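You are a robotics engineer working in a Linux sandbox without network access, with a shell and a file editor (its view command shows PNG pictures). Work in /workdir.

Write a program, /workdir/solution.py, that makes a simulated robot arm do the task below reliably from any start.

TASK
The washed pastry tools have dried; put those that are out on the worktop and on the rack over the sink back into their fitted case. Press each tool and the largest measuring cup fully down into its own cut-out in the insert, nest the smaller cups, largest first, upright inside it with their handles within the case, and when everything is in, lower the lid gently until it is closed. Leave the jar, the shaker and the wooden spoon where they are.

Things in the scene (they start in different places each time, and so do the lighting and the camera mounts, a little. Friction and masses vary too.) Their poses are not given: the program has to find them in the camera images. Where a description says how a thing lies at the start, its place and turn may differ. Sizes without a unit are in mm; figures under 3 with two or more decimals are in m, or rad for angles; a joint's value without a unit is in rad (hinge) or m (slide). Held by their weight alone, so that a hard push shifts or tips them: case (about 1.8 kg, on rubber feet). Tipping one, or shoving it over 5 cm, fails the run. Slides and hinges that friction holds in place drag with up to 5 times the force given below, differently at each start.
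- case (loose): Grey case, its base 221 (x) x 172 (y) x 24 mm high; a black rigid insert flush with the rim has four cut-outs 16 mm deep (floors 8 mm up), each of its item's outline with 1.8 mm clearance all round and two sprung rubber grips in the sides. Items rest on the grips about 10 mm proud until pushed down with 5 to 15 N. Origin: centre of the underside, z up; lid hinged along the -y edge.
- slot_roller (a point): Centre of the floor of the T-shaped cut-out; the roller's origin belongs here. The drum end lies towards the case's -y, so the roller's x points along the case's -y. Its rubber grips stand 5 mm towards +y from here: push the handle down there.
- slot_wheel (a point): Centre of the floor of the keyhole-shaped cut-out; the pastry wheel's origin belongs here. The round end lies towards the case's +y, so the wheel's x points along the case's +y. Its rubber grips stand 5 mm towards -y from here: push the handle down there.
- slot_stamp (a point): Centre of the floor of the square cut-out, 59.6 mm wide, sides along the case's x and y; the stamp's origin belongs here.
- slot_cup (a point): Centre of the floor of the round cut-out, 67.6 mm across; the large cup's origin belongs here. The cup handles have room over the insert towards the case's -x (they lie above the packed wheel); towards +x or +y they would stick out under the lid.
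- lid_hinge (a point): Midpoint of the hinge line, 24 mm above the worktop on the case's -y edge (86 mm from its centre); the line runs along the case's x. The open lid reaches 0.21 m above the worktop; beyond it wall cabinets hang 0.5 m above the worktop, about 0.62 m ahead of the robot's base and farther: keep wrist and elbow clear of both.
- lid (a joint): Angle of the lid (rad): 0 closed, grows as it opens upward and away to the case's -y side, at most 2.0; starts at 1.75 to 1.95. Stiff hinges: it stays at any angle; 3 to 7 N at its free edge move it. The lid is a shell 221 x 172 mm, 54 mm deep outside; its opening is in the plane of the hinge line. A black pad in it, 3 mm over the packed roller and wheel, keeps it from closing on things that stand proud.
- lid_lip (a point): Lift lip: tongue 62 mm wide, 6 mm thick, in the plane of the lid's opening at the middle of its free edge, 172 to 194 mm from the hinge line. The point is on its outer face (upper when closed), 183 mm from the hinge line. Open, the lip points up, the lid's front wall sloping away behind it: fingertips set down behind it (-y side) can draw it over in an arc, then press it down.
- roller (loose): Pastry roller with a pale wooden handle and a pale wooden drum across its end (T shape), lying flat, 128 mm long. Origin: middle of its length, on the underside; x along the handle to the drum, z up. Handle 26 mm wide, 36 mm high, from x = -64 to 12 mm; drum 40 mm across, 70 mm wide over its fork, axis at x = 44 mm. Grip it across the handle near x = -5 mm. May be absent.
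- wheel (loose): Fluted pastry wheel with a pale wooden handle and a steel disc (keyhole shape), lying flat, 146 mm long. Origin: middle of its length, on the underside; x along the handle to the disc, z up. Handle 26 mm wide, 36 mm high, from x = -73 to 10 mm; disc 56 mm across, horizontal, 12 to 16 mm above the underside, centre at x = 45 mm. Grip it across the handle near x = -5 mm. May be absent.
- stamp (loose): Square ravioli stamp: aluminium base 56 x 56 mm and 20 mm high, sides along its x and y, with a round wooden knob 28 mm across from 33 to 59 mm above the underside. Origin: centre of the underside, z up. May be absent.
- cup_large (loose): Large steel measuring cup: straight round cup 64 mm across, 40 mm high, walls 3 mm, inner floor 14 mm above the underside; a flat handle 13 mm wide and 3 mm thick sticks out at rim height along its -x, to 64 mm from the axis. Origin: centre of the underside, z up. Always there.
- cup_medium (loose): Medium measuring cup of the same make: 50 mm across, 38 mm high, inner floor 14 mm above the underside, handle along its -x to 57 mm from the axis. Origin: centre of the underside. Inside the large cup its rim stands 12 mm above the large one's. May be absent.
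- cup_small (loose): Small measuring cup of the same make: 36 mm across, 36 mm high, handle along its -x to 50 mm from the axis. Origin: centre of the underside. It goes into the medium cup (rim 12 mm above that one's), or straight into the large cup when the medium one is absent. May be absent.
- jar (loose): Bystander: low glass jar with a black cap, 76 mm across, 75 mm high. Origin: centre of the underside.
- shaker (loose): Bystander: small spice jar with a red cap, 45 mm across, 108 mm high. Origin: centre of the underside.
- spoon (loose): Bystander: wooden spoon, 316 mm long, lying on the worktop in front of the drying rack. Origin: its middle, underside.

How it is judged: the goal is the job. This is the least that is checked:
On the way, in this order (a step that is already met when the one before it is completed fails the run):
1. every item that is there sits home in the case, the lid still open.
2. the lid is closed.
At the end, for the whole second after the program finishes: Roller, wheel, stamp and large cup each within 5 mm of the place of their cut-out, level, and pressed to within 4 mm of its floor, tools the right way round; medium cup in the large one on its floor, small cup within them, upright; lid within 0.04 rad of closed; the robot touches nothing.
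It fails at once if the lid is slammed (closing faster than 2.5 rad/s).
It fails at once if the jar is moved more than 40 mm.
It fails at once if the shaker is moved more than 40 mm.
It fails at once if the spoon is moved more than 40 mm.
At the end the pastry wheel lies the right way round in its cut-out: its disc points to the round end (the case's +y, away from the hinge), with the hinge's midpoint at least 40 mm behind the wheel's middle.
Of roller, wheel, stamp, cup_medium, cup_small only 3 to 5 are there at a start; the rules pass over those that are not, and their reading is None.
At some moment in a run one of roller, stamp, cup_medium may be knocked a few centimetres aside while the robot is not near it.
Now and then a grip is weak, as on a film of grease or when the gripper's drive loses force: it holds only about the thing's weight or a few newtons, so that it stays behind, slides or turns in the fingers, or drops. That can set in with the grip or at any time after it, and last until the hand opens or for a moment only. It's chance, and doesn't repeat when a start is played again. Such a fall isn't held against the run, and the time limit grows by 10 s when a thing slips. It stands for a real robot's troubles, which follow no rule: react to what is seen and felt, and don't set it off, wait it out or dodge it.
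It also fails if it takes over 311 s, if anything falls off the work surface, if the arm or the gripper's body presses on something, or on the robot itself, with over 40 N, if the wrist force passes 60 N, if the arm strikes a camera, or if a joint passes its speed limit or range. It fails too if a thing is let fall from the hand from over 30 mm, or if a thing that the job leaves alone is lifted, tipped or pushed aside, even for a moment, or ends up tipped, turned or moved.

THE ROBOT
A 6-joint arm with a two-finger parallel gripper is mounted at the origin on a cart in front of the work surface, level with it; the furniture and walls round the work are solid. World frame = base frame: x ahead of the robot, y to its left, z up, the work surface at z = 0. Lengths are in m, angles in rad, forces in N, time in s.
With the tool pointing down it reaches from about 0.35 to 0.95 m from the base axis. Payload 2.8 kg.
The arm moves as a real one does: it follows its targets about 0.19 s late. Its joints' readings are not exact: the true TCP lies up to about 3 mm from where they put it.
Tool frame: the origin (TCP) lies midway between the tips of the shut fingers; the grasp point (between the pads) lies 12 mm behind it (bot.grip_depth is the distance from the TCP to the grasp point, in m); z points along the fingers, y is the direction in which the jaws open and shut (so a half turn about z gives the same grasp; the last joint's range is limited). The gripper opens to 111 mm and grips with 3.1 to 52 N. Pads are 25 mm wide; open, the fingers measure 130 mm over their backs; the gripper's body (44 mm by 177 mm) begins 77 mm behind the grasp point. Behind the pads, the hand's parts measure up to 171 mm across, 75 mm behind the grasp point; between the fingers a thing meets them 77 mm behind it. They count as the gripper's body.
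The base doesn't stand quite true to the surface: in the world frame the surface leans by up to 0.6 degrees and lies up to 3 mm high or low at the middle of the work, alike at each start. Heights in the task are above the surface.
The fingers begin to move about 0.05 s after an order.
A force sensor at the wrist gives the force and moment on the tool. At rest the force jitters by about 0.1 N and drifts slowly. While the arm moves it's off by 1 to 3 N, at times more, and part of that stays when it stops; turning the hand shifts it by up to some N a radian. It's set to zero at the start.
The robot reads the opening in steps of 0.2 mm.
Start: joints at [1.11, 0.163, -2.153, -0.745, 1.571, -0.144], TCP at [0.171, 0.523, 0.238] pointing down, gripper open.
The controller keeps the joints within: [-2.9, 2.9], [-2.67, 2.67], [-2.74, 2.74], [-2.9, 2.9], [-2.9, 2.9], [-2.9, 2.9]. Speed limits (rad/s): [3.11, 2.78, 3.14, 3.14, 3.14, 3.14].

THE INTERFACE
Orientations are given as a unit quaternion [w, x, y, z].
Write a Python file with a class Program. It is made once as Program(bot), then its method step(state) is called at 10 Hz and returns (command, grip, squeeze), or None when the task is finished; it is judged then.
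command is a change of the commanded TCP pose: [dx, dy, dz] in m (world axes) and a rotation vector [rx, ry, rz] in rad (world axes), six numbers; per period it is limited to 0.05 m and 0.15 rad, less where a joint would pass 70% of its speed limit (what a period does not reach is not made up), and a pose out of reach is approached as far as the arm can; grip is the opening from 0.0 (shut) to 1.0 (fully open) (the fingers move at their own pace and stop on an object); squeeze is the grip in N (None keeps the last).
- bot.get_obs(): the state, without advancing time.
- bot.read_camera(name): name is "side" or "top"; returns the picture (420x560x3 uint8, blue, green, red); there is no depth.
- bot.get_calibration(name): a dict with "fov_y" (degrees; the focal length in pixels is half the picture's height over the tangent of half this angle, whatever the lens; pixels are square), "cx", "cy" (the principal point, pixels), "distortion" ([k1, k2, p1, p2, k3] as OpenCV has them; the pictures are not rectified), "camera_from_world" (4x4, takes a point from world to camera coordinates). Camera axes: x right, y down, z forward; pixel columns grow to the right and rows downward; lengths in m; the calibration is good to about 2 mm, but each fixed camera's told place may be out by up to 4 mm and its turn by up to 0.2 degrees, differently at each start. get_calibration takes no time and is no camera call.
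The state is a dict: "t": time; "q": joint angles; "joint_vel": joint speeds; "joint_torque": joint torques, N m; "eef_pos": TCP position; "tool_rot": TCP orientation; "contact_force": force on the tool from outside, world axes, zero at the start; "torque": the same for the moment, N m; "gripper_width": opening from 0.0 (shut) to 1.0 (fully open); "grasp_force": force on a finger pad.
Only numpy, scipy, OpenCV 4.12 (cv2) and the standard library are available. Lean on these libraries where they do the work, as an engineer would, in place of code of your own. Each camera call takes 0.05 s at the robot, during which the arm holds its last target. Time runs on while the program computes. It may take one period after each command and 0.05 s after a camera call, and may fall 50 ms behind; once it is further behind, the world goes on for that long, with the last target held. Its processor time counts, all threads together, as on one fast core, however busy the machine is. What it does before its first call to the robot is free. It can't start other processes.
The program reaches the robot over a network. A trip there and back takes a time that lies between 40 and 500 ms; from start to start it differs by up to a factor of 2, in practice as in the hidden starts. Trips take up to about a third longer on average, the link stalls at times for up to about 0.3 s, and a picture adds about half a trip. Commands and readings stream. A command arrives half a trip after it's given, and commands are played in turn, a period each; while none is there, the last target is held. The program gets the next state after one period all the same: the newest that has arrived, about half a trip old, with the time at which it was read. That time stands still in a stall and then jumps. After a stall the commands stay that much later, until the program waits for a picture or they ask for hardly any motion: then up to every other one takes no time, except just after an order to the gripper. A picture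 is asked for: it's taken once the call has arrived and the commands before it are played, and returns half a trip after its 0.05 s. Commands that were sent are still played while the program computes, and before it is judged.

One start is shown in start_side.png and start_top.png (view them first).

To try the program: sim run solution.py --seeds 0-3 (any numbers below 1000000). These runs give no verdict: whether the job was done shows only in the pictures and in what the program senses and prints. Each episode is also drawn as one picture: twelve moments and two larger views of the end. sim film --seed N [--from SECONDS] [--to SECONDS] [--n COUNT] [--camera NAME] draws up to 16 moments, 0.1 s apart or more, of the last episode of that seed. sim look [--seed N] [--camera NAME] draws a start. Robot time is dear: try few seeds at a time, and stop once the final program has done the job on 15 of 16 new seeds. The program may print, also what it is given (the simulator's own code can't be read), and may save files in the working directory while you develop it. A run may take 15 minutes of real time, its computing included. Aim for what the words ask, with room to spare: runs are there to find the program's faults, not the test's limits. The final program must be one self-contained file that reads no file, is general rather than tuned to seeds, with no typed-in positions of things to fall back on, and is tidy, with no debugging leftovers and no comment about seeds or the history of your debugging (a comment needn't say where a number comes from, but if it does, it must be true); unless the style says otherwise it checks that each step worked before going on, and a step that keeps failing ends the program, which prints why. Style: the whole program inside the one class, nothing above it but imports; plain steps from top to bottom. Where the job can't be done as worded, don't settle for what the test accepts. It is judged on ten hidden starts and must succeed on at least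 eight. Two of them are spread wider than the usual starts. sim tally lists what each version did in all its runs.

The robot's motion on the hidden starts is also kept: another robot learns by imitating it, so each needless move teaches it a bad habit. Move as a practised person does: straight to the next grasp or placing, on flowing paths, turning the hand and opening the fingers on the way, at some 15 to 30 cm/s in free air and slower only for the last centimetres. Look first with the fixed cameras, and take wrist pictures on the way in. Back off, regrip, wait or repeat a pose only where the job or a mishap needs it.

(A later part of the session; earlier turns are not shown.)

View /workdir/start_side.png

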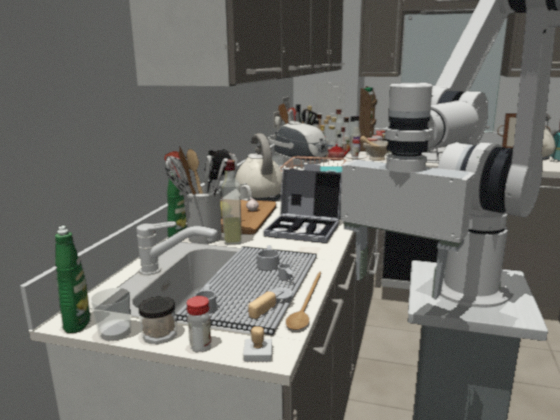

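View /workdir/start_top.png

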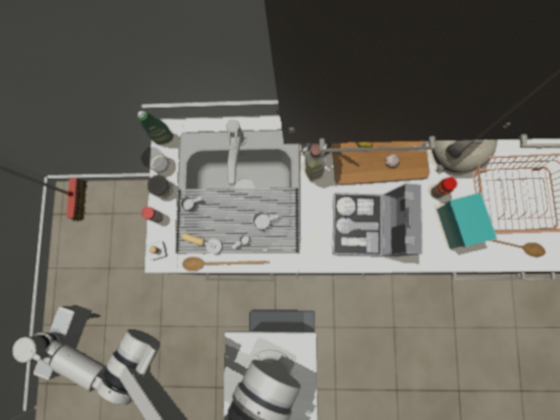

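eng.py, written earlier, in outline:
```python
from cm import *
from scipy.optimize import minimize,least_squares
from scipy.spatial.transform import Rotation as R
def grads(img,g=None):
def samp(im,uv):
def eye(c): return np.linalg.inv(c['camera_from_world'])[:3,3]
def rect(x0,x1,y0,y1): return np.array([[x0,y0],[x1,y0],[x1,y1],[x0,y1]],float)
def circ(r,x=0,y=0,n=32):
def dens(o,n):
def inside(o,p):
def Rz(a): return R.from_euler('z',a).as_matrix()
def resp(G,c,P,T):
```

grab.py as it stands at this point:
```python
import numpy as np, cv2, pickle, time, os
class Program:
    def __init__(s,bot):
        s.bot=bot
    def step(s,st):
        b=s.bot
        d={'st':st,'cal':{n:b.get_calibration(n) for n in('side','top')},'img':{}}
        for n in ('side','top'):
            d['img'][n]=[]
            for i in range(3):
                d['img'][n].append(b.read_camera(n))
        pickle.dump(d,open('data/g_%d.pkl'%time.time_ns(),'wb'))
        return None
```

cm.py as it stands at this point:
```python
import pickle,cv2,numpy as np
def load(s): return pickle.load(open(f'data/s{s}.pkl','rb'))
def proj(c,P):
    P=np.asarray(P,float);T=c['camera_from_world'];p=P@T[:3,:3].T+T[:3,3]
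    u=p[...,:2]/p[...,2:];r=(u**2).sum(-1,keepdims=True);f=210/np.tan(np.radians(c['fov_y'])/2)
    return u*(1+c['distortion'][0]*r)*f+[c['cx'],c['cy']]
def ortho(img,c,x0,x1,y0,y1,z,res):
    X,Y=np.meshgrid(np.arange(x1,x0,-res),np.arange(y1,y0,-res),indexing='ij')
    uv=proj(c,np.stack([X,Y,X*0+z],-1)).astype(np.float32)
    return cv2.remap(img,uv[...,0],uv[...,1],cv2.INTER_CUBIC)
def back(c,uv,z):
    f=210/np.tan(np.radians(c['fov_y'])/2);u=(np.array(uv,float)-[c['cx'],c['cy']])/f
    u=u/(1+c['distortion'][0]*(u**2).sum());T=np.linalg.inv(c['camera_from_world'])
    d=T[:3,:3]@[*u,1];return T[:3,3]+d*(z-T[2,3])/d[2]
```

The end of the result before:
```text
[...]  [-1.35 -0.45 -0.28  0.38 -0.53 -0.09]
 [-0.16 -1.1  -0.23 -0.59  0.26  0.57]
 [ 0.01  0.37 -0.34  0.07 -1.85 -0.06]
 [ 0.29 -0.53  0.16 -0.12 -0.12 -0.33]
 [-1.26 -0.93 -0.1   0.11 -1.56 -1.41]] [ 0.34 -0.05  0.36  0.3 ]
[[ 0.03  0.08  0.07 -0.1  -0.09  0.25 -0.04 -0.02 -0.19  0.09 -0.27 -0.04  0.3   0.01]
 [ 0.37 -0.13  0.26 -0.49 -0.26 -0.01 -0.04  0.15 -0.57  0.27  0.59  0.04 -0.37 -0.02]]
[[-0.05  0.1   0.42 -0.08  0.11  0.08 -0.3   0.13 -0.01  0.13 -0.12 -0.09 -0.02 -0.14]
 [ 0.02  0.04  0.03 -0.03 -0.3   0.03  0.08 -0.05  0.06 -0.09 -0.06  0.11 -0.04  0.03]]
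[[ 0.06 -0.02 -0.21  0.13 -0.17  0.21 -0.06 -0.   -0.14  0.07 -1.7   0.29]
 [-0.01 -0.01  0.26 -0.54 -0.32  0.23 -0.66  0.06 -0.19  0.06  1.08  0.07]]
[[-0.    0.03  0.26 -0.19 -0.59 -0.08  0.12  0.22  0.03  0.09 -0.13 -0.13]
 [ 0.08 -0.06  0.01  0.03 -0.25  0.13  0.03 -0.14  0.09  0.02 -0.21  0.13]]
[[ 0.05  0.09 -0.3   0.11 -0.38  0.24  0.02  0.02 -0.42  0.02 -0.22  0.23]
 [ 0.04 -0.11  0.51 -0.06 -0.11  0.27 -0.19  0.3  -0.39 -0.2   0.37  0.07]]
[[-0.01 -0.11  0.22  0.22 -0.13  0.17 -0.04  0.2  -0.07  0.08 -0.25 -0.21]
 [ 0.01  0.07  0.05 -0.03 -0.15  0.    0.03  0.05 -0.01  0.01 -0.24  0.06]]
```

```bash
cd /workdir; cat > m5.py <<'E'
from eng import *
import time
def bg(g,c):
    v=proj(c,eye(c)+[0,-1,0]) if 0 else None
    T=c['camera_from_world'];f=210/np.tan(np.radians(c['fov_y'])/2)
    Hm=np.array([[f,0,c['cx']],[0,f,c['cy']],[0,0,1]])@np.c_[T[:3,0],T[:3,1],T[:3,3]+T[:3,2]*.012]
    st=[cv2.warpPerspective(g,Hm@np.array([[1,0,0],[0,1,s],[0,0,1]])@np.linalg.inv(Hm),(560,420),flags=cv2.INTER_CUBIC) for s in np.linspace(-.12,.12,21)]
    return np.median(st,0)
o=[]
for s in (1,2,10,11):
    d=load(s);r=[]
    for n in('top','side'):
        g=d['img'][n][0].astype(np.float32).mean(2);c=d['cal'][n];B=bg(g,c)
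        u=proj(c,[.55,.13 if n=='top' else .17,.02]).round()
        for im in (g-B)*3+128,:
            r.append(cv2.resize(cv2.getRectSubPix(im,(151,101),tuple(u)),None,fx=4,fy=4,interpolation=cv2.INTER_CUBIC))
    l=np.abs(cv2.Laplacian(cv2.GaussianBlur(g,(0,0),.5),-1));im=cv2.GaussianBlur(l,(0,0),1)*8
    r.append(cv2.resize(cv2.getRectSubPix(im,(151,101),tuple(u)),None,fx=4,fy=4,interpolation=cv2.INTER_CUBIC))
    o.append(np.hstack(r))
cv2.imwrite('v.png',np.vstack(o).clip(0,255).astype(np.uint8))
d=load(0)
Z,X=np.meshgrid(np.arange(.3,-.02,-.0005),np.arange(.95,.5,-.0005),indexing='ij')
o=[]
for y in (.12,-.16):
    im=samp(d['img']['side'][0],proj(d['cal']['side'],np.stack([X,X*0+y,Z],-1)))
    for z in range(0,300,50): cv2.line(im,(0,(300-z)*2),(900,(300-z)*2),(0,0,255));cv2.putText(im,str(z),(0,(300-z)*2),0,.5,(0,0,255))
    for x in range(550,950,50): cv2.line(im,((950-x)*2,0),((950-x)*2,900),(0,0,255));cv2.putText(im,str(x),((950-x)*2,12),0,.5,(0,0,255))
    o.append(im)
cv2.imwrite('v1.png',np.hstack(o))
E
python3 m5.py
```

View /workdir/v.png

View /workdir/v1.png

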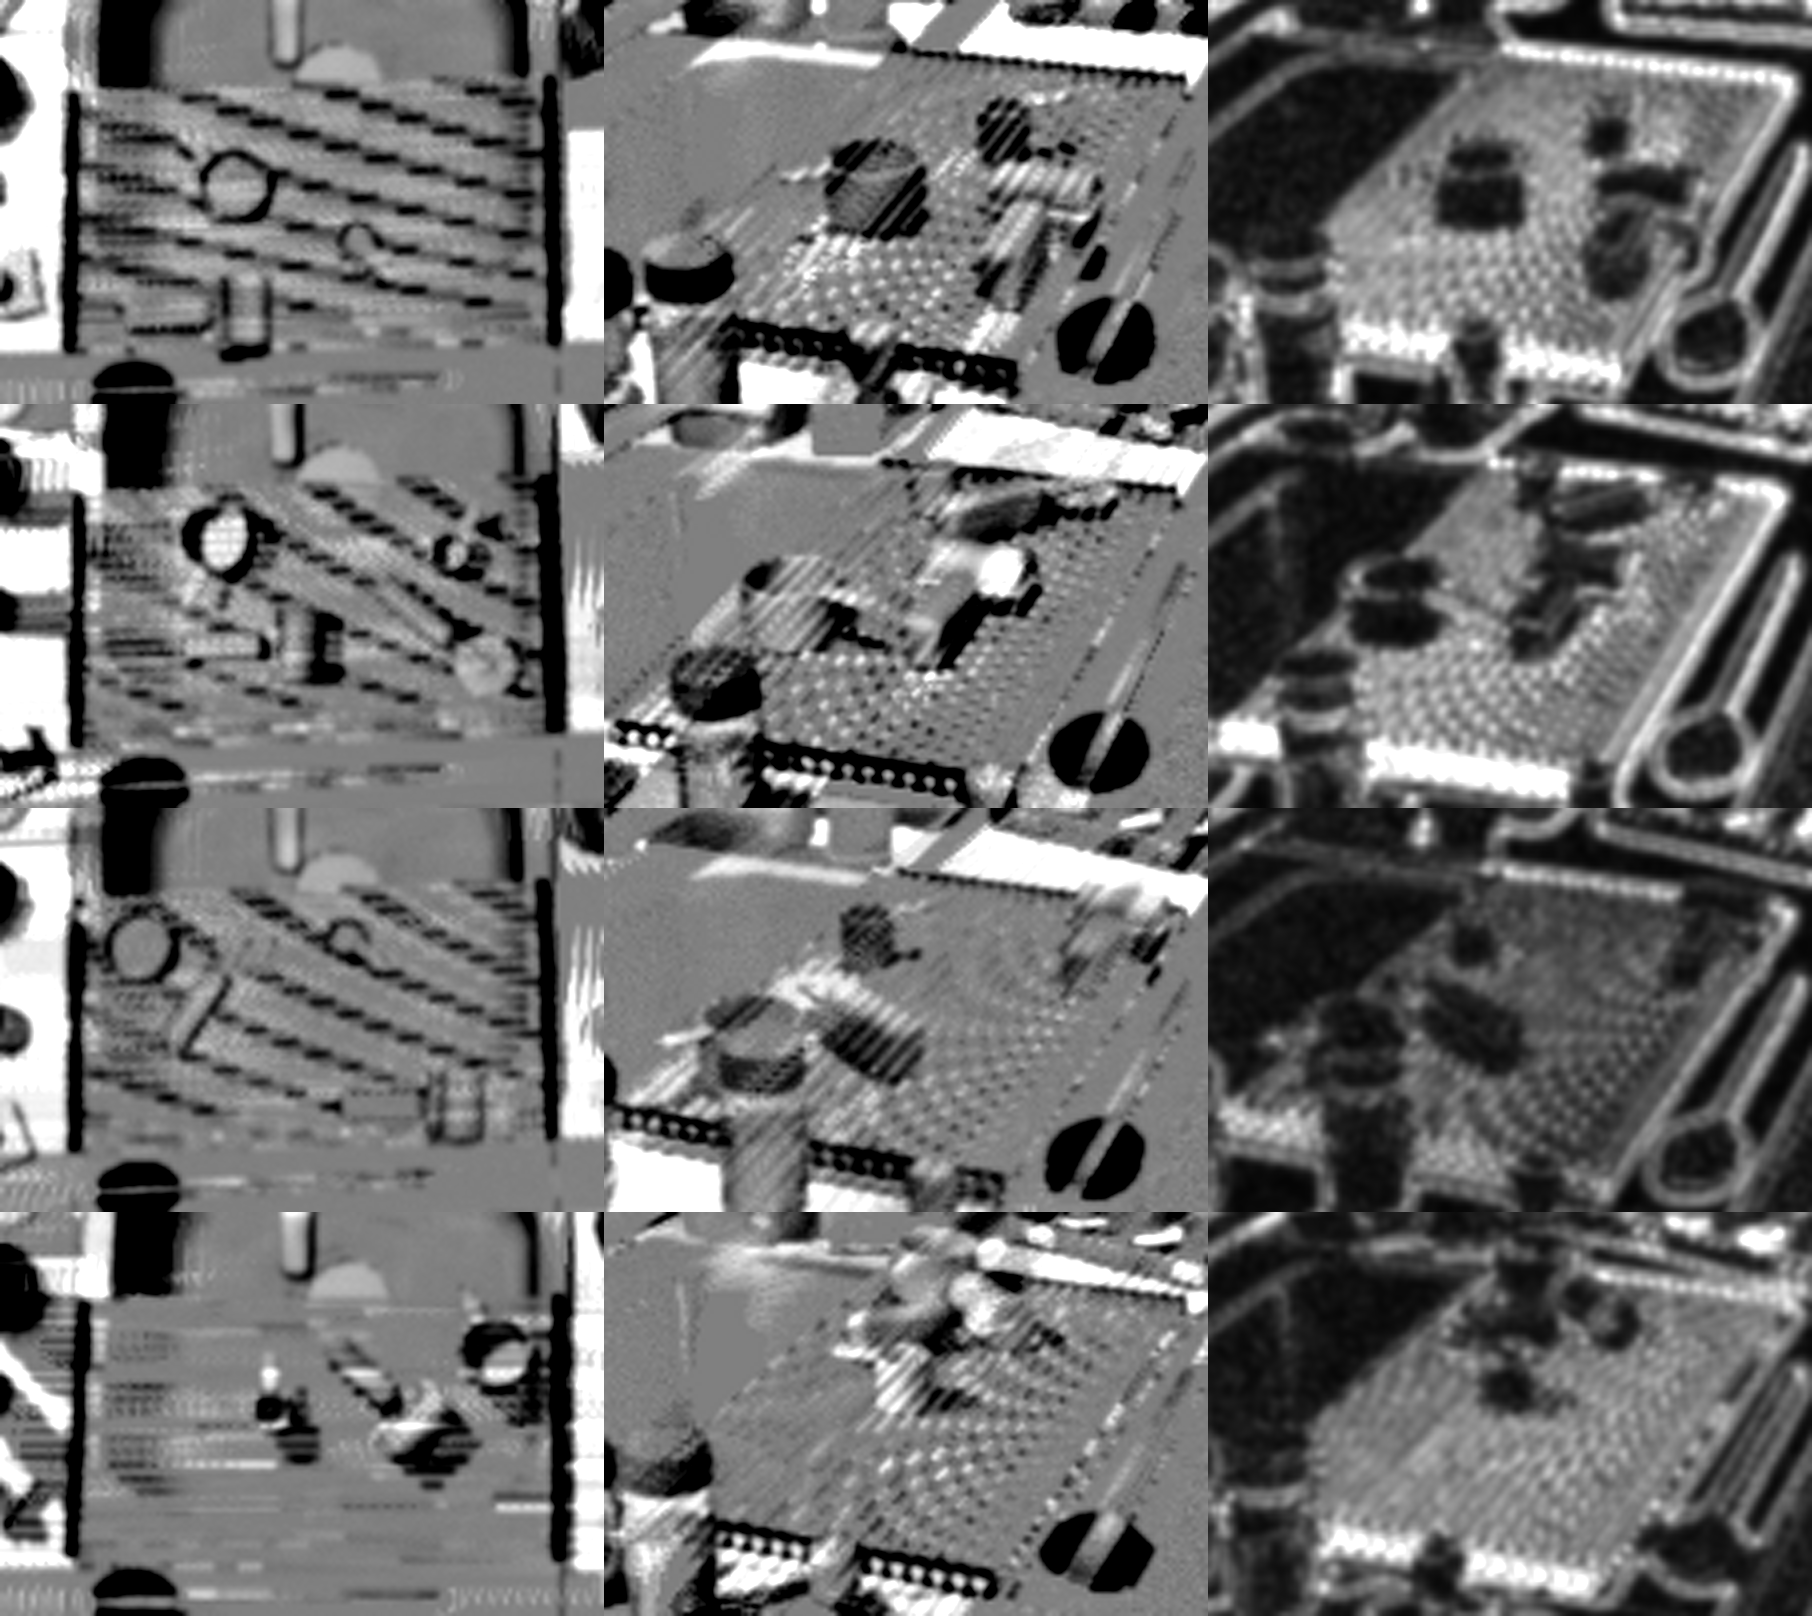

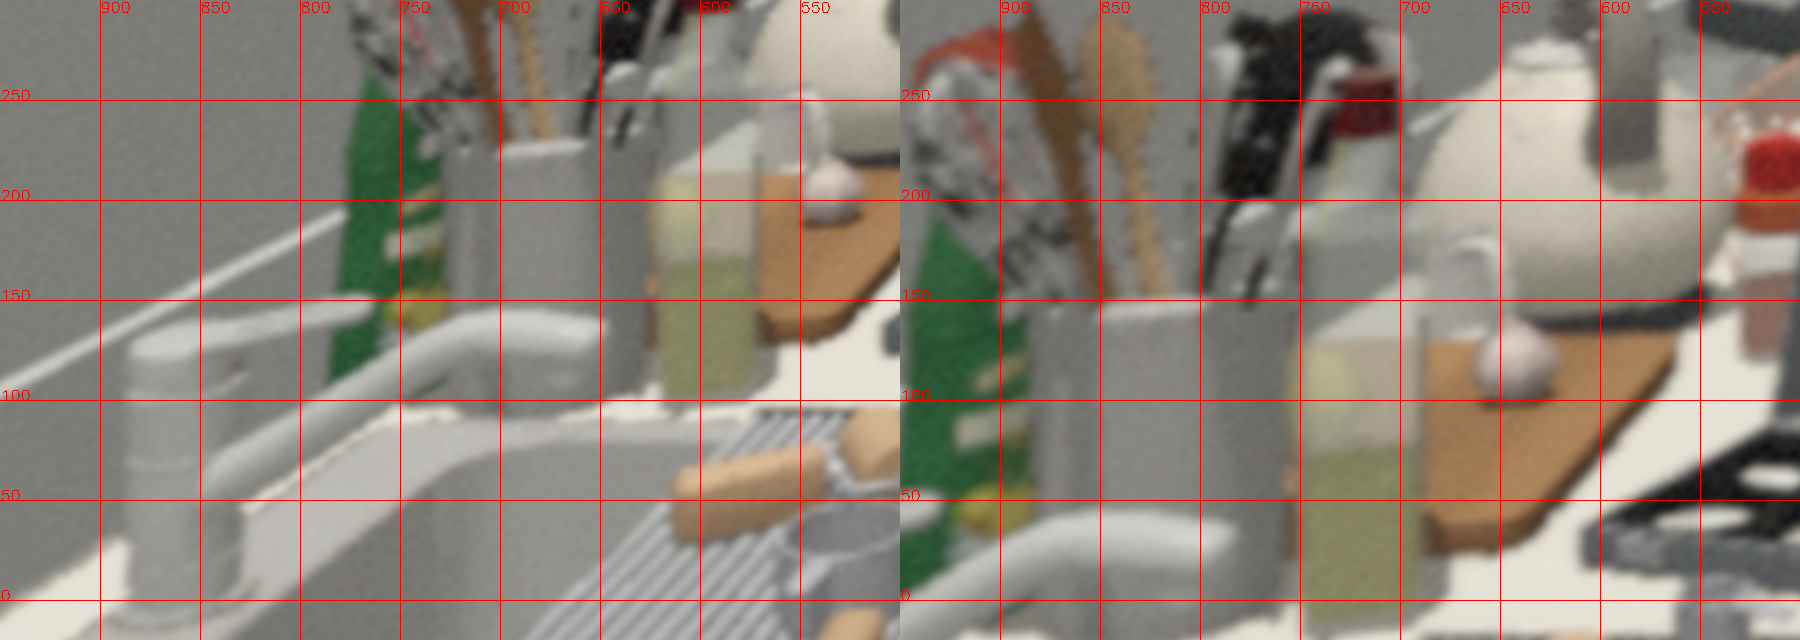

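```bash
cd /workdir; sed -i 's/range(3)/range(1)/' grab.py; for s in $(seq 12 31); do sim run grab.py --seeds $s >/dev/null; mv data/g_* data/s$s.pkl; done
cat > head.py <<'E'
from types import SimpleNamespace

import cv2
import numpy as np
from scipy import ndimage
from scipy.optimize import least_squares
from scipy.spatial import ConvexHull
from scipy.spatial.transform import Rotation


class Program:
    """Packs the pastry tools into their case and closes the lid.

    Things are found by fitting the edges of small 3D models to both pictures. The hand is fitted
    the same way, which ties the cameras to the arm's own coordinates. A pose is (x, y, z, yaw).
    """

    CAMERAS = ("top", "side")
    CUPS = {"cup_large": (0.032, 0.040), "cup_medium": (0.025, 0.038), "cup_small": (0.018, 0.036)}
    # Place and turn of each cut-out in the case's frame.
    SLOTS = {"stamp": (0.0648, -0.0285, 0.0), "wheel": (-0.0046, 0.0, np.pi / 2),
             "roller": (-0.0619, -0.009, -np.pi / 2), "cup_large": (0.0649, 0.041, 0.0)}
    WORKTOP, RACK = -0.0018, 0.0142         # heights as the arm reads them
    FLOOR, RIM = 0.008, 0.024               # of the cut-outs, above the worktop
    AREA = (0.36, 0.70, -0.50, 0.48)        # the part of the counter that is searched
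    STROKE = 0.111

    def __init__(self, bot):
        cv2.setNumThreads(1)
        self.build_models()
        self.bot = bot
        self.told = {name: bot.get_calibration(name) for name in self.CAMERAS}
        self.correction = {name: np.zeros(7) for name in self.CAMERAS}
        self.camera = {name: self.corrected(name, self.correction[name]) for name in self.CAMERAS}
        self.sightings = {name: [] for name in self.CAMERAS}
E
cat > vision.py <<'E'

    # ------------------------------------------------------------------ geometry and models

    @staticmethod
    def wrap(angle):
        return (angle + np.pi) % (2 * np.pi) - np.pi

    @staticmethod
    def to_world(pose, points):
        """Points (n, 3) of a thing, for one pose (4,) or for many (m, 4)."""
        pose, (x, y, z) = np.asarray(pose)[..., None, :], np.asarray(points, float).T
        c, s = np.cos(pose[..., 3]), np.sin(pose[..., 3])
        return np.stack([c * x - s * y, s * x + c * y, z + 0 * c], -1) + pose[..., :3]

    def to_local(self, pose, points):
        return self.to_world([0, 0, 0, -pose[3]], np.asarray(points) - pose[:3])

    @staticmethod
    def grid(*axes):
        return np.stack(np.meshgrid(*axes, indexing="ij"), -1).reshape(-1, len(axes)).astype(float)

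    @staticmethod
    def ring(radius, z, count=32):
        a = np.arange(count) * 2 * np.pi / count
        return np.c_[radius * np.cos(a), radius * np.sin(a), z + 0 * a]

    @staticmethod
    def solid(look, *points_mm):
        """A convex part. Its look is "wood", "plain", or None if it only hides other parts."""
        hull = ConvexHull(np.vstack(points_mm) / 1000)
        face, corner = np.nonzero(hull.neighbors > np.arange(len(hull.simplices))[:, None])
        ends = [hull.points[hull.simplices[face, (corner + k) % 3]] for k in (1, 2)]
        return SimpleNamespace(look=look, planes=hull.equations, ends=ends, points=hull.points,
                               faces=(face, hull.neighbors[face, corner]))

    def build_models(self):
        box, ring, solid = self.grid, self.ring, self.solid
        ball = np.vstack([ring(np.cos(a), np.sin(a), 12) for a in np.linspace(-1.5, 1.5, 7)])

        def handle(x0, x1, r=7):
            core = box([x0 + r, x1 - r], [r - 13, 13 - r], [r, 36 - r])
            return solid("wood", *(core[:, None] + r * ball))

        drum = np.vstack([ring(20, -30), ring(20, 30)])[:, [0, 2, 1]] + [44, 0, 20]
        self.models = {
            "roller": [handle(-64, 12), solid("wood", drum)],
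            "wheel": [handle(-73, 10), solid("plain", np.vstack([ring(28, 13), ring(28, 15)]) + [45, 0, 0])],
            "stamp": [solid("wood", ring(9, 20), ring(14, 36), ring(14, 54), ring(12, 57.5), ring(9, 59)),
                      solid("plain", box([-28, 28], [-28, 28], [0, 20]))],
        }
        for name, (radius, height) in self.CUPS.items():
            r, h = 1000 * radius, 1000 * height
            self.models[name] = [solid("plain", ring(r, 0), ring(r, h)),
                                 solid("plain", box([-r - 32, -r], [-6.5, 6.5], [h - 3, h]))]
        self.hand = [solid("plain", box([-22, 22], [-88.5, 88.5], [91.5, 178.5])),
                     solid("plain", ring(27.3, 252.8), ring(27.3, 291.4)),
                     solid(None, ring(28, 178), ring(28, 250))]

    def outline_distance(self, name, points):
        """Signed distance of points in an item's frame from its outline seen from above."""
        x, y = points[..., 0], points[..., 1]

        def rectangle(x0, x1, half_width):
            return np.maximum(np.maximum(x0 - x, x - x1), np.abs(y) - half_width)

        if name == "roller":
            return np.minimum(rectangle(-0.064, 0.044, 0.013), rectangle(0.024, 0.064, 0.035))
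        if name == "wheel":
            return np.minimum(rectangle(-0.073, 0.045, 0.013), np.hypot(x - 0.045, y) - 0.028)
        if name == "stamp":
            return rectangle(-0.028, 0.028, 0.028)
        return np.hypot(x, y) - self.CUPS[name][0]

    def outline(self, name, margin):
        """Points about 3 mm apart at a margin round an item's outline, and their outward normals."""
        points = self.grid(np.arange(-0.081, 0.082, 0.003), np.arange(-0.0405, 0.041, 0.003), [0])
        off = self.outline_distance(name, points) - margin
        points, off = points[np.abs(off) < 0.0015], off[np.abs(off) < 0.0015]
        normals = np.stack([self.outline_distance(name, points + d) - self.outline_distance(name, points - d)
                            for d in 1e-5 * np.eye(3)], -1)
        normals /= np.linalg.norm(normals, axis=1, keepdims=True)
        return points - off[:, None] * normals, normals

    @staticmethod
    def hidden(parts, points, eye):
        """Which points lie behind any of the parts; all are in the same frame."""
        behind = np.zeros(len(points), bool)
        for part in parts:
            slope = (eye - points) @ part.planes[:, :3].T + 1e-12
            t = -(points @ part.planes[:, :3].T + part.planes[:, 3] + 0.0002) / slope
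            behind |= np.where(slope < 0, t, 0).max(1) < np.where(slope > 0, t, 1).min(1)
        return behind

    def model_edges(self, parts, pose, camera):
        """The edges of a model that a camera sees: points, directions, and whether they are wood."""
        eye = self.to_local(pose, [self.camera[camera].eye])[0]
        points, directions, wooden = [], [], []
        for part in (p for p in parts if p.look):
            facing = part.planes @ np.r_[eye, 1] > 0
            f, g = part.faces
            sharp = (part.planes[f, :3] * part.planes[g, :3]).sum(1) < 0.3
            shown = (facing[f] ^ facing[g]) | (facing[f] & sharp & (part.look == "plain"))
            start, span = part.ends[0][shown], (part.ends[1] - part.ends[0])[shown]
            length = np.linalg.norm(span, axis=1)
            along = np.arange(0.001, length.sum(), 0.0025)
            k = np.searchsorted(length.cumsum(), along)
            points.append(start[k] + span[k] * ((length.cumsum()[k] - along) / length[k])[:, None])
            directions.append(span[k] / length[k, None])
            wooden.append(np.full(len(k), part.look == "wood"))
        points, directions, wooden = map(np.concatenate, (points, directions, wooden))
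        seen = ~self.hidden(parts, points, eye)
        return points[seen], directions[seen], wooden[seen]

    def case_edges(self, pose, camera, slots):
        """The borders of the pale floors that a camera sees in the given empty cut-outs."""
        points, directions = [], []
        for name in slots:
            slot = np.insert(self.SLOTS[name], 2, 0)
            eye = self.to_local(slot, self.to_local(pose, [self.camera[camera].eye]))[0]
            border, normals = self.outline(name, 0.0018)
            for z, other in ((self.RIM, self.FLOOR), (self.FLOOR, self.RIM)):
                edge = border + [0, 0, z]
                seen = self.outline_distance(name, edge + (eye - edge) * (other - z) / (eye[2] - z)) < 0.0018
                points.append(self.to_world(slot, edge[seen]))
                directions.append(self.to_world([0, 0, 0, slot[3]], np.cross([0, 0, 1], normals[seen])))
        points = np.vstack(points)
        return points, np.vstack(directions), np.zeros(len(points), bool)

    # ------------------------------------------------------------------ cameras

    def corrected(self, name, correction):
        """A camera with its turn, place and focal length corrected, in units of their likely error."""
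        told = self.told[name]
        pose = np.asarray(told["camera_from_world"])
        turn = Rotation.from_rotvec(0.0022 * correction[:3]).as_matrix()
        rotation, shift = turn @ pose[:3, :3], turn @ pose[:3, 3] + 0.003 * correction[3:6]
        focal = 210 / np.tan(np.radians(told["fov_y"]) / 2) * (1 + 0.004 * correction[6])
        return SimpleNamespace(rotation=rotation, shift=shift, focal=focal, eye=-rotation.T @ shift,
                               centre=np.array([told["cx"], told["cy"]]), k1=told["distortion"][0])

    @staticmethod
    def project(camera, points):
        p = points @ camera.rotation.T + camera.shift
        u = p[..., :2] / p[..., 2:]
        return u * (1 + camera.k1 * (u[..., :1] ** 2 + u[..., 1:] ** 2)) * camera.focal + camera.centre

    @staticmethod
    def sample(image, pixels):
        table = pixels.astype(np.float32).reshape(-1, pixels.shape[-2], 2)
        values = cv2.remap(image, table, None, cv2.INTER_CUBIC, borderMode=cv2.BORDER_REPLICATE)
        return values.reshape(pixels.shape[:-1] + image.shape[2:])

    def seen_at(self, view, image, points):
        return self.sample(image, self.project(self.camera[view.name], points))

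    @staticmethod
    def prepare(name, picture):
        """A picture with its woodenness, its gradients and how much fine texture it has."""
        colour = picture.astype(np.float32)
        blue, green, red = cv2.split(colour)
        grey = (blue + green + red) / 3
        layers = cv2.merge([blue, green, red, red - blue])
        wood = np.clip(((red - blue) / (red + 10) - 0.18) / 0.12, 0, 1) * (green > 0.6 * red)
        texture = cv2.GaussianBlur(np.abs(cv2.Laplacian(cv2.GaussianBlur(grey, (0, 0), 0.5), -1)), (0, 0), 0.8)
        return SimpleNamespace(name=name, colour=colour, grey=grey, wood=wood, texture=texture,
                               dx=cv2.Scharr(layers, -1, 1, 0, scale=1 / 32),
                               dy=cv2.Scharr(layers, -1, 0, 1, scale=1 / 32))

    def plan_view(self, view, image, z, step):
        """The searched area at height z, resampled on a square grid, and the grid's points."""
        xs, ys = np.arange(*self.AREA[:2], step), np.arange(*self.AREA[2:], step)
        points = self.grid(xs, ys, [z]).reshape(len(xs), len(ys), 3)
        return self.seen_at(view, image, points), points

    # ------------------------------------------------------------------ fitting

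    def edge_strength(self, view, edges, poses, shifts=0.0):
        """How well the picture's edges bear out a model's, for each pose or each shift in pixels."""
        points, directions, wooden = edges
        camera = self.camera[view.name]
        pixels = self.project(camera, self.to_world(poses, points))
        along = self.project(camera, self.to_world(poses, points + 0.001 * directions)) - pixels
        length = np.hypot(along[..., 0], along[..., 1])
        along = (along / length[..., None]).astype(np.float32)
        pixels = pixels + shifts
        across = (self.sample(view.dx, pixels) * along[..., 1:] - self.sample(view.dy, pixels) * along[..., :1]) ** 2
        contrast = np.where(wooden, across[..., 3], (across[..., 0] + across[..., 1] + across[..., 2]) / 3)
        return (np.arcsinh(np.sqrt(contrast) / 6) * length).sum(-1) / length.sum(-1)

    def climb(self, score, start, steps, rounds=4):
        """Maximise a score that rates many candidates at once, on ever finer grids."""
        best = np.array(start, float)
        for k in range(rounds):
            reach = [0, -1, 1, -2, 2] if k == 0 else [0, -1, 1]
            tries = best + self.grid(*[np.multiply(reach, s / 2 ** k) if s else [0] for s in steps])
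            scores = score(tries)
            best = tries[scores.argmax()]
        return best, scores.max()

    def fit_edges(self, views, edges_for, pose, steps, rounds=5):
        edges = [edges_for(pose, view.name) for view in views]
        return self.climb(lambda poses: np.mean([self.edge_strength(v, e, poses) for v, e in zip(views, edges)], 0),
                          pose, steps, rounds)

    def sight_hand(self, views, state):
        """Find the resting hand in the pictures and correct the cameras to agree with the arm."""
        turn = Rotation.from_quat(state["tool_rot"], scalar_first=True).as_matrix()
        if turn[2, 2] > -0.9999:
            return
        pose = np.r_[state["eef_pos"] - 0.17 * (turn[:, 2] + [0, 0, 1]), np.arctan2(turn[1, 0], turn[0, 0])]
        link = self.to_world([0, 0, 0, state["q"][0] - pose[3]], self.grid([-260, -25], [-36, 36], [202, 270]))
        parts = self.hand + [self.solid(None, link)]
        for view in views:
            name = view.name
            edges = self.model_edges(parts, pose, name)
            shift = np.zeros(2)
            for step, rounds in ((1.0, 1), (1.0, 1), (0.5, 5))[2 * bool(self.sightings[name]):]:
                shift, _ = self.climb(lambda s: self.edge_strength(view, edges, pose, s[:, None]),
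                                      shift, (step, step), rounds)
            middle = self.to_world(pose, edges[0]).mean(0)
            self.sightings[name].append(np.r_[middle, self.project(self.camera[name], middle) + shift])
            seen = np.array(self.sightings[name])

            def misfit(correction):
                error = self.project(self.corrected(name, correction), seen[:, :3]) - seen[:, 3:]
                return np.r_[np.arcsinh(error.ravel() / 0.5) * 2, correction]

            self.correction[name] = least_squares(misfit, self.correction[name], method="lm", ftol=1e-4).x
            self.camera[name] = self.corrected(name, self.correction[name])

    # ------------------------------------------------------------------ finding things

    def match_turning(self, plan, points, template, yaws):
        """Best match of a template (a function of points in its frame) over all places and the yaws."""
        step = points[1, 0, 0] - points[0, 0, 0]
        axis = np.arange(-round(0.125 / step), round(0.125 / step) + 1) * step
        patch = self.grid(axis, axis, [0])
        best = (-np.inf, None)
        for yaw in yaws:
            kernel = template(self.to_local([0, 0, 0, yaw], patch)).reshape(len(axis), -1)
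            match = cv2.filter2D(plan, -1, kernel.astype(np.float32), borderType=cv2.BORDER_CONSTANT)
            if match.max() > best[0]:
                best = (match.max(), np.r_[points.reshape(-1, 3)[match.argmax()], yaw])
        return best

    def find_case(self, views):
        def template(points):
            floors = np.min([self.outline_distance(name, self.to_local(np.insert(slot, 2, 0), points))
                             for name, slot in self.SLOTS.items()], 0) < 0.001
            insert = (np.abs(points[:, :2]) < [0.105, 0.081]).all(1) & ~floors
            return floors / floors.sum() - insert / insert.sum()

        plan, points = self.plan_view(views[0], np.log(views[0].grey + 10), self.WORKTOP + 0.016, 0.004)
        match, pose = self.match_turning(plan - plan.mean(), points, template, np.arange(-0.9, 0.9, 0.05))
        if match < 0.25:
            return None
        pose[2] = self.WORKTOP
        return self.fit_case(views[:1], pose, self.SLOTS, 0.002)[0]

    def fit_case(self, views, pose, slots, step=0.001):
        return self.fit_edges(views, lambda p, camera: self.case_edges(p, camera, slots), pose,
                              (step, step, 0, 10 * step))

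    def fit_tool(self, views, name, pose, step=0.001):
        return self.fit_edges(views, lambda p, camera: self.model_edges(self.models[name], p, camera), pose,
                              (step, step, 0, 25 * step))

    def find_tools(self, views, names, taken=()):
        """Poses of the wooden tools; taken lists (name, pose) of those already accounted for."""
        plan, points = self.plan_view(views[0], views[0].wood, 0.040, 0.004)
        blobs, _ = ndimage.label(plan > 0.5)
        found = {}

        def rub_out(name, pose):
            near = self.outline_distance(name, self.to_local(pose, points.reshape(-1, 3))) < 0.008
            plan[near.reshape(plan.shape)] = 0

        for name, pose in taken:
            rub_out(name, pose)
        for name in (n for n in ("roller", "wheel", "stamp") if n in names):
            def template(p):
                x, y = p[:, 0], np.abs(p[:, 1])
                off = {"roller": np.minimum(np.maximum(np.abs(x + 0.026) - 0.038, y - 0.013),
                                            np.maximum(np.abs(x - 0.044) - 0.020, y - 0.030)),
                       "wheel": np.maximum(np.abs(x) - 0.0415, y - 0.013),
                       "stamp": np.hypot(x, y) - 0.014}[name]
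                inner, outer = off < 0, (off > 0.004) & (off < 0.013)
                return inner / inner.sum() - 1.5 * outer / outer.sum()

            yaws = {"roller": np.arange(0, 2 * np.pi, 0.13), "wheel": np.arange(0, np.pi, 0.13), "stamp": [0]}[name]
            match, rough = self.match_turning(plan, points, template, yaws)
            self.dbg.append((name, round(float(match), 2)))
            if match < 0.6:
                continue
            turns = {"roller": [0], "wheel": [0, np.pi], "stamp": np.arange(6) * np.pi / 12}[name]
            fits = []
            for z, turn in self.grid([self.WORKTOP, self.RACK], turns):
                middle = self.on_sight_line(rough[:3], z + (0.045 if name == "stamp" else 0.020))
                pose = np.r_[middle[:2], z, rough[3] + turn]
                pose[:3] = self.to_world(pose, [[0.0315 * (name == "wheel"), 0, 0]])[0]
                fits.append(self.fit_tool(views, name, pose, 0.002))
            self.dbg.append(np.round(sorted(f[1] for f in fits)[::-1][:3], 2))
            found[name] = self.fit_tool(views, name, max(fits, key=lambda fit: fit[1])[0])[0]
            rub_out(name, found[name])
        return found

    def on_sight_line(self, point, z):
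        """The point at height z that the top camera sees in the same pixel."""
        eye = self.camera["top"].eye
        return eye + (point - eye) * (z - eye[2]) / (point[2] - eye[2])
E
cat > tv.py <<'E'
import os;os.environ['OPENBLAS_NUM_THREADS']='1'
from cm import *
import time,sys
np.set_printoptions(suppress=True,precision=2,linewidth=200)
def mk(files=('head.py','vision.py')):
    ns={};exec(compile(''.join(open(f).read() for f in files),'all','exec'),ns);return ns['Program']
class B:
    def __init__(s,d): s.d=d
    def get_calibration(s,n): return s.d['cal'][n]
    def get_obs(s): return s.d['st']
def setup(P,s):
    d=load(s);p=P(B(d));p.dbg=[];V=[p.prepare(n,d['img'][n][0]) for n in p.CAMERAS];p.sight_hand(V,d['st']);return p,V
def crop(p,v,pose,pts,sz=51,k=4,dz=.02,gain=1.):
    c=p.camera[v.name];m=p.project(c,pose[:3]+[0,0,dz]).round()
    im=cv2.resize(cv2.getRectSubPix(v.colour,(sz,sz),tuple(m)),None,fx=k,fy=k,interpolation=cv2.INTER_CUBIC);im=((im-im.mean())*gain+im.mean()).clip(0,255).astype(np.uint8)
    for q in (p.project(c,p.to_world(pose,pts))-m+sz/2)*k: cv2.circle(im,tuple(q.astype(int)),0,(0,0,255),-1)
    return im
def sheet(o,n,f='v.png'):
    o=o+[o[0]*0]*(-len(o)%n);cv2.imwrite(f,np.vstack([np.hstack(o[i:i+n]) for i in range(0,len(o),n)]))
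if __name__=='__main__':
    P=mk();o=[]
    for s in range(32):
        p,V=setup(P,s);t=time.time();c=p.find_case(V);c2=p.fit_case(V,c,p.SLOTS)[0];t1=time.time();f=p.find_tools(V,['roller','wheel','stamp'])
        print(s,'%.2f %.2f'%(t1-t,time.time()-t1),c*1e3,(c2-c)*1e3,*p.dbg)
        for n,q in f.items():
            o.append(np.hstack([crop(p,v,q,p.model_edges(p.models[n],q,v.name)[0],53,3) for v in V]));cv2.putText(o[-1],str(s),(0,12),0,.5,(255,0,0))
    sheet(o[:48],6);sheet(o[48:],6,'v1.png')
E
python3 tv.py
```

View /workdir/v.png

```text
0 0.13 0.48 [ 504.   -278.12   -1.8  -290.  ] [ 0.38  2.31  0.   -8.12] ('roller', 0.89) [1.45 1.3 ] ('wheel', 0.88) [1.42 1.34 1.18] ('stamp', 0.79) [1.1 1.1 1.1]
1 0.12 0.50 [ 501.88 -303.12   -1.8    61.25] [-0.63  0.38  0.   -9.38] ('roller', 0.93) [1.72 1.39] ('wheel', 0.83) [1.15 0.96 0.91] ('stamp', 0.99) [1.42 1.37 1.26]
2 0.12 0.48 [ 512.88 -322.62   -1.8  -261.25] [-0.25  0.25  0.   17.5 ] ('roller', 0.9) [1.62 1.35] ('wheel', 0.92) [1.36 1.27 1.14] ('stamp', 0.75) [1.07 1.07 1.05]
3 0.13 0.50 [ 491.38 -362.75   -1.8   -70.  ] [ 0.75 -0.63  0.    3.75] ('roller', 0.87) [1.45 1.16] ('wheel', 0.87) [1.3  0.94 0.94] ('stamp', 0.85) [1.66 1.58 1.57]
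4 0.12 0.48 [ 504.   -293.62   -1.8  -267.5 ] [  0.75   1.31   0.   -11.25] ('roller', 0.6) [0.85 0.82] ('wheel', 0.91) [1.31 1.19 1.17] ('stamp', 0.69) [1.29 1.26 1.2 ]
5 0.13 0.48 [ 514.   -244.87   -1.8  -192.5 ] [ 0.06  1.25  0.   -5.62] ('roller', 0.89) [1.63 1.32] ('wheel', 0.92) [1.57 1.31 1.09] ('stamp', 0.68) [0.82 0.8  0.79]
6 0.13 0.48 [ 496.38 -265.62   -1.8  -152.5 ] [  0.06   0.62   0.   -14.37] ('roller', 0.88) [1.63 1.24] ('wheel', 0.87) [1.37 1.16 1.09] ('stamp', 0.74) [1.28 1.27 1.14]
7 0.13 0.53 [ 528.88 -248.37   -1.8  -206.25] [ -0.25   0.5    0.   -12.5 ] ('roller', 0.93) [1.66 1.2 ] ('wheel', 0.94) [1.34 1.24 1.09] ('stamp', 0.81) [1.24 1.24 1.09]
8 0.13 0.50 [ 504.25 -258.62   -1.8     2.5 ] [ 0.75 -0.62  0.   13.12] ('roller', 0.92) [1.66 1.37] ('wheel', 0.96) [1.42 1.33 1.22] ('stamp', 0.68) [1.56 1.56 1.38]
9 0.12 0.49 [ 493.   -247.37   -1.8    -1.25] [-0.44  0.31  0.    6.88] ('roller', 0.92) [1.38 1.3 ] ('wheel', 0.88) [1.36 1.34 1.15] ('stamp', 0.81) [1.19 1.18 1.12]
10 0.12 0.48 [ 512.88 -318.12   -1.8  -238.75] [-0.38  1.75  0.   -2.5 ] ('roller', 0.91) [1.44 1.4 ] ('wheel', 0.93) [1.08 0.97 0.93] ('stamp', 0.85) [0.95 0.94 0.92]
11 0.13 0.50 [ 478.38 -256.25   -1.8  -292.5 ] [ 0.69 -0.56  0.   -5.62] ('roller', 0.9) [1.72 1.22] ('wheel', 0.84) [0.99 0.93 0.78] ('stamp', 0.85) [1.36 1.35 1.2 ]
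12 0.13 0.49 [ 507.13 -255.5    -1.8  -228.75] [-0.13  0.63  0.   -4.37] ('roller', 0.89) [1.56 1.35] ('wheel', 0.83) [1.32 1.09 1.06] ('stamp', 0.74) [1.22 1.17 1.12]
13 0.17 0.51 [ 515.12 -300.37   -1.8  -195.  ] [-0.25  1.75  0.   -3.75] ('roller', 0.87) [1.39 1.3 ] ('wheel', 0.92) [1.31 1.14 1.08] ('stamp', 0.79) [1.19 1.18 1.18]
14 0.13 0.50 [ 503.   -349.62   -1.8    35.  ] [-0.56  0.5   0.   -5.62] ('roller', 0.9) [1.7  1.34] ('wheel', 0.85) [1.16 0.95 0.84] ('stamp', 0.89) [1.26 1.23 1.19]
15 0.16 0.54 [ 504.   -277.75   -1.8  -277.5 ] [ 0.37  0.25  0.   -8.75] ('roller', 0.6) ('wheel', 0.89) [1.43 1.25 0.9 ] ('stamp', 0.61) [0.69 0.68 0.67]
16 0.14 0.53 [ 495.13 -363.87   -1.8  -161.25] [-0.44  0.94  0.   -1.87] ('roller', 0.94) [1.62 1.3 ] ('wheel', 0.92) [1.54 1.32 1.18] ('stamp', 0.8) [1.4  1.36 1.35]
17 0.13 0.50 [ 503.5 -356.5   -1.8 -287.5] [0.  0.5 0.  0. ] ('roller', 0.6) [0.74 0.62] ('wheel', 0.88) [1.35 1.14 1.07] ('stamp', 0.88) [1.51 1.49 1.39]
18 0.13 0.49 [ 496.5  -329.12   -1.8   -25.  ] [-0.12  1.06  0.    5.  ] ('roller', 0.92) [1.46 1.19] ('wheel', 0.82) [1.25 0.98 0.97] ('stamp', 0.79) [1.23 1.2  1.16]
19 0.12 0.49 [ 510.5  -284.5    -1.8  -271.25] [  0.31  -0.37   0.   -11.88] ('roller', 0.87) [1.49 1.18] ('wheel', 0.85) [1.21 1.02 0.91] ('stamp', 0.78) [1.15 1.14 1.02]
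20 0.13 0.44 [ 506.88 -317.5    -1.8   -93.75] [-0.56  0.19  0.   -8.12] ('roller', 0.57) ('wheel', 0.84) [1.06 0.87 0.86] ('stamp', 0.91) [0.95 0.95 0.92]
21 0.13 0.50 [ 507.5  -296.37   -1.8  -256.25] [ 0.12  0.62  0.   -9.37] ('roller', 0.86) [1.36 1.21] ('wheel', 0.91) [1.58 1.27 1.16] ('stamp', 0.8) [1.26 1.26 1.21]
22 0.13 0.49 [ 503.25 -288.5    -1.8   -51.25] [-0.62  2.38  0.   13.75] ('roller', 0.9) [1.36 1.28] ('wheel', 0.85) [1.27 1.04 0.93] ('stamp', 0.7) [0.78 0.77 0.76]
23 0.12 0.53 [ 496.63 -334.87   -1.8  -256.25] [-0.56  0.25  0.    3.12] ('roller', 0.93) [1.42 1.22] ('wheel', 0.98) [1.26 1.19 1.05] ('stamp', 0.64) [0.68 0.68 0.68]
24 0.13 0.46 [ 523.63 -288.62   -1.8  -101.25] [0.13 1.06 0.   6.87] ('roller', 0.6) ('wheel', 0.85) [1.81 1.32 1.24] ('stamp', 0.75) [1.43 1.43 1.31]
25 0.13 0.49 [ 497.75 -301.12   -1.8  -157.5 ] [-1.06  0.88  0.    5.63] ('roller', 0.6) [0.74 0.64] ('wheel', 0.92) [1.55 1.23 1.16] ('stamp', 0.91) [1.14 1.12 1.  ]
26 0.13 0.50 [ 496.13 -355.75   -1.8   -22.5 ] [ 0.31  0.5   0.   -3.12] ('roller', 0.87) [1.63 1.24] ('wheel', 0.87) [1.48 1.39 1.04] ('stamp', 0.8) [1.28 1.23 1.17]
27 0.13 0.50 [ 513.5  -333.     -1.8  -168.75] [-0.56  1.56  0.   -6.25] ('roller', 0.9) [1.54 1.22] ('wheel', 0.86) [1.27 0.95 0.93] ('stamp', 0.84) [1.26 1.25 1.24]
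28 0.13 0.50 [ 511.63 -282.     -1.8  -281.25] [  0.12  -0.31   0.   -14.37] ('roller', 0.87) [1.51 1.32] ('wheel', 0.92) [1.68 1.3  1.05] ('stamp', 0.8) [1.3  1.28 1.21]
29 0.13 0.27 [ 478.38 -253.     -1.8  -192.5 ] [-0.31  1.19  0.   -4.37] ('roller', 0.89) [1.5  1.32] ('wheel', 0.92) [1.21 1.13 0.9 ] ('stamp', 0.6)
30 0.12 0.50 [ 498.88 -291.5    -1.8   -76.25] [-0.44  2.87  0.   14.37] ('roller', 0.61) [0.8  0.69] ('wheel', 0.89) [1.42 1.26 1.  ] ('stamp', 0.89) [1.09 1.09 1.09]
31 0.13 0.55 [ 508.38 -311.87   -1.8    76.25] [-0.06  0.5   0.    0.63] ('roller', 0.91) [1.54 1.32] ('wheel', 0.82) [1.37 1.15 1.1 ] ('stamp', 0.66) [1.04 1.03 1.03]
```

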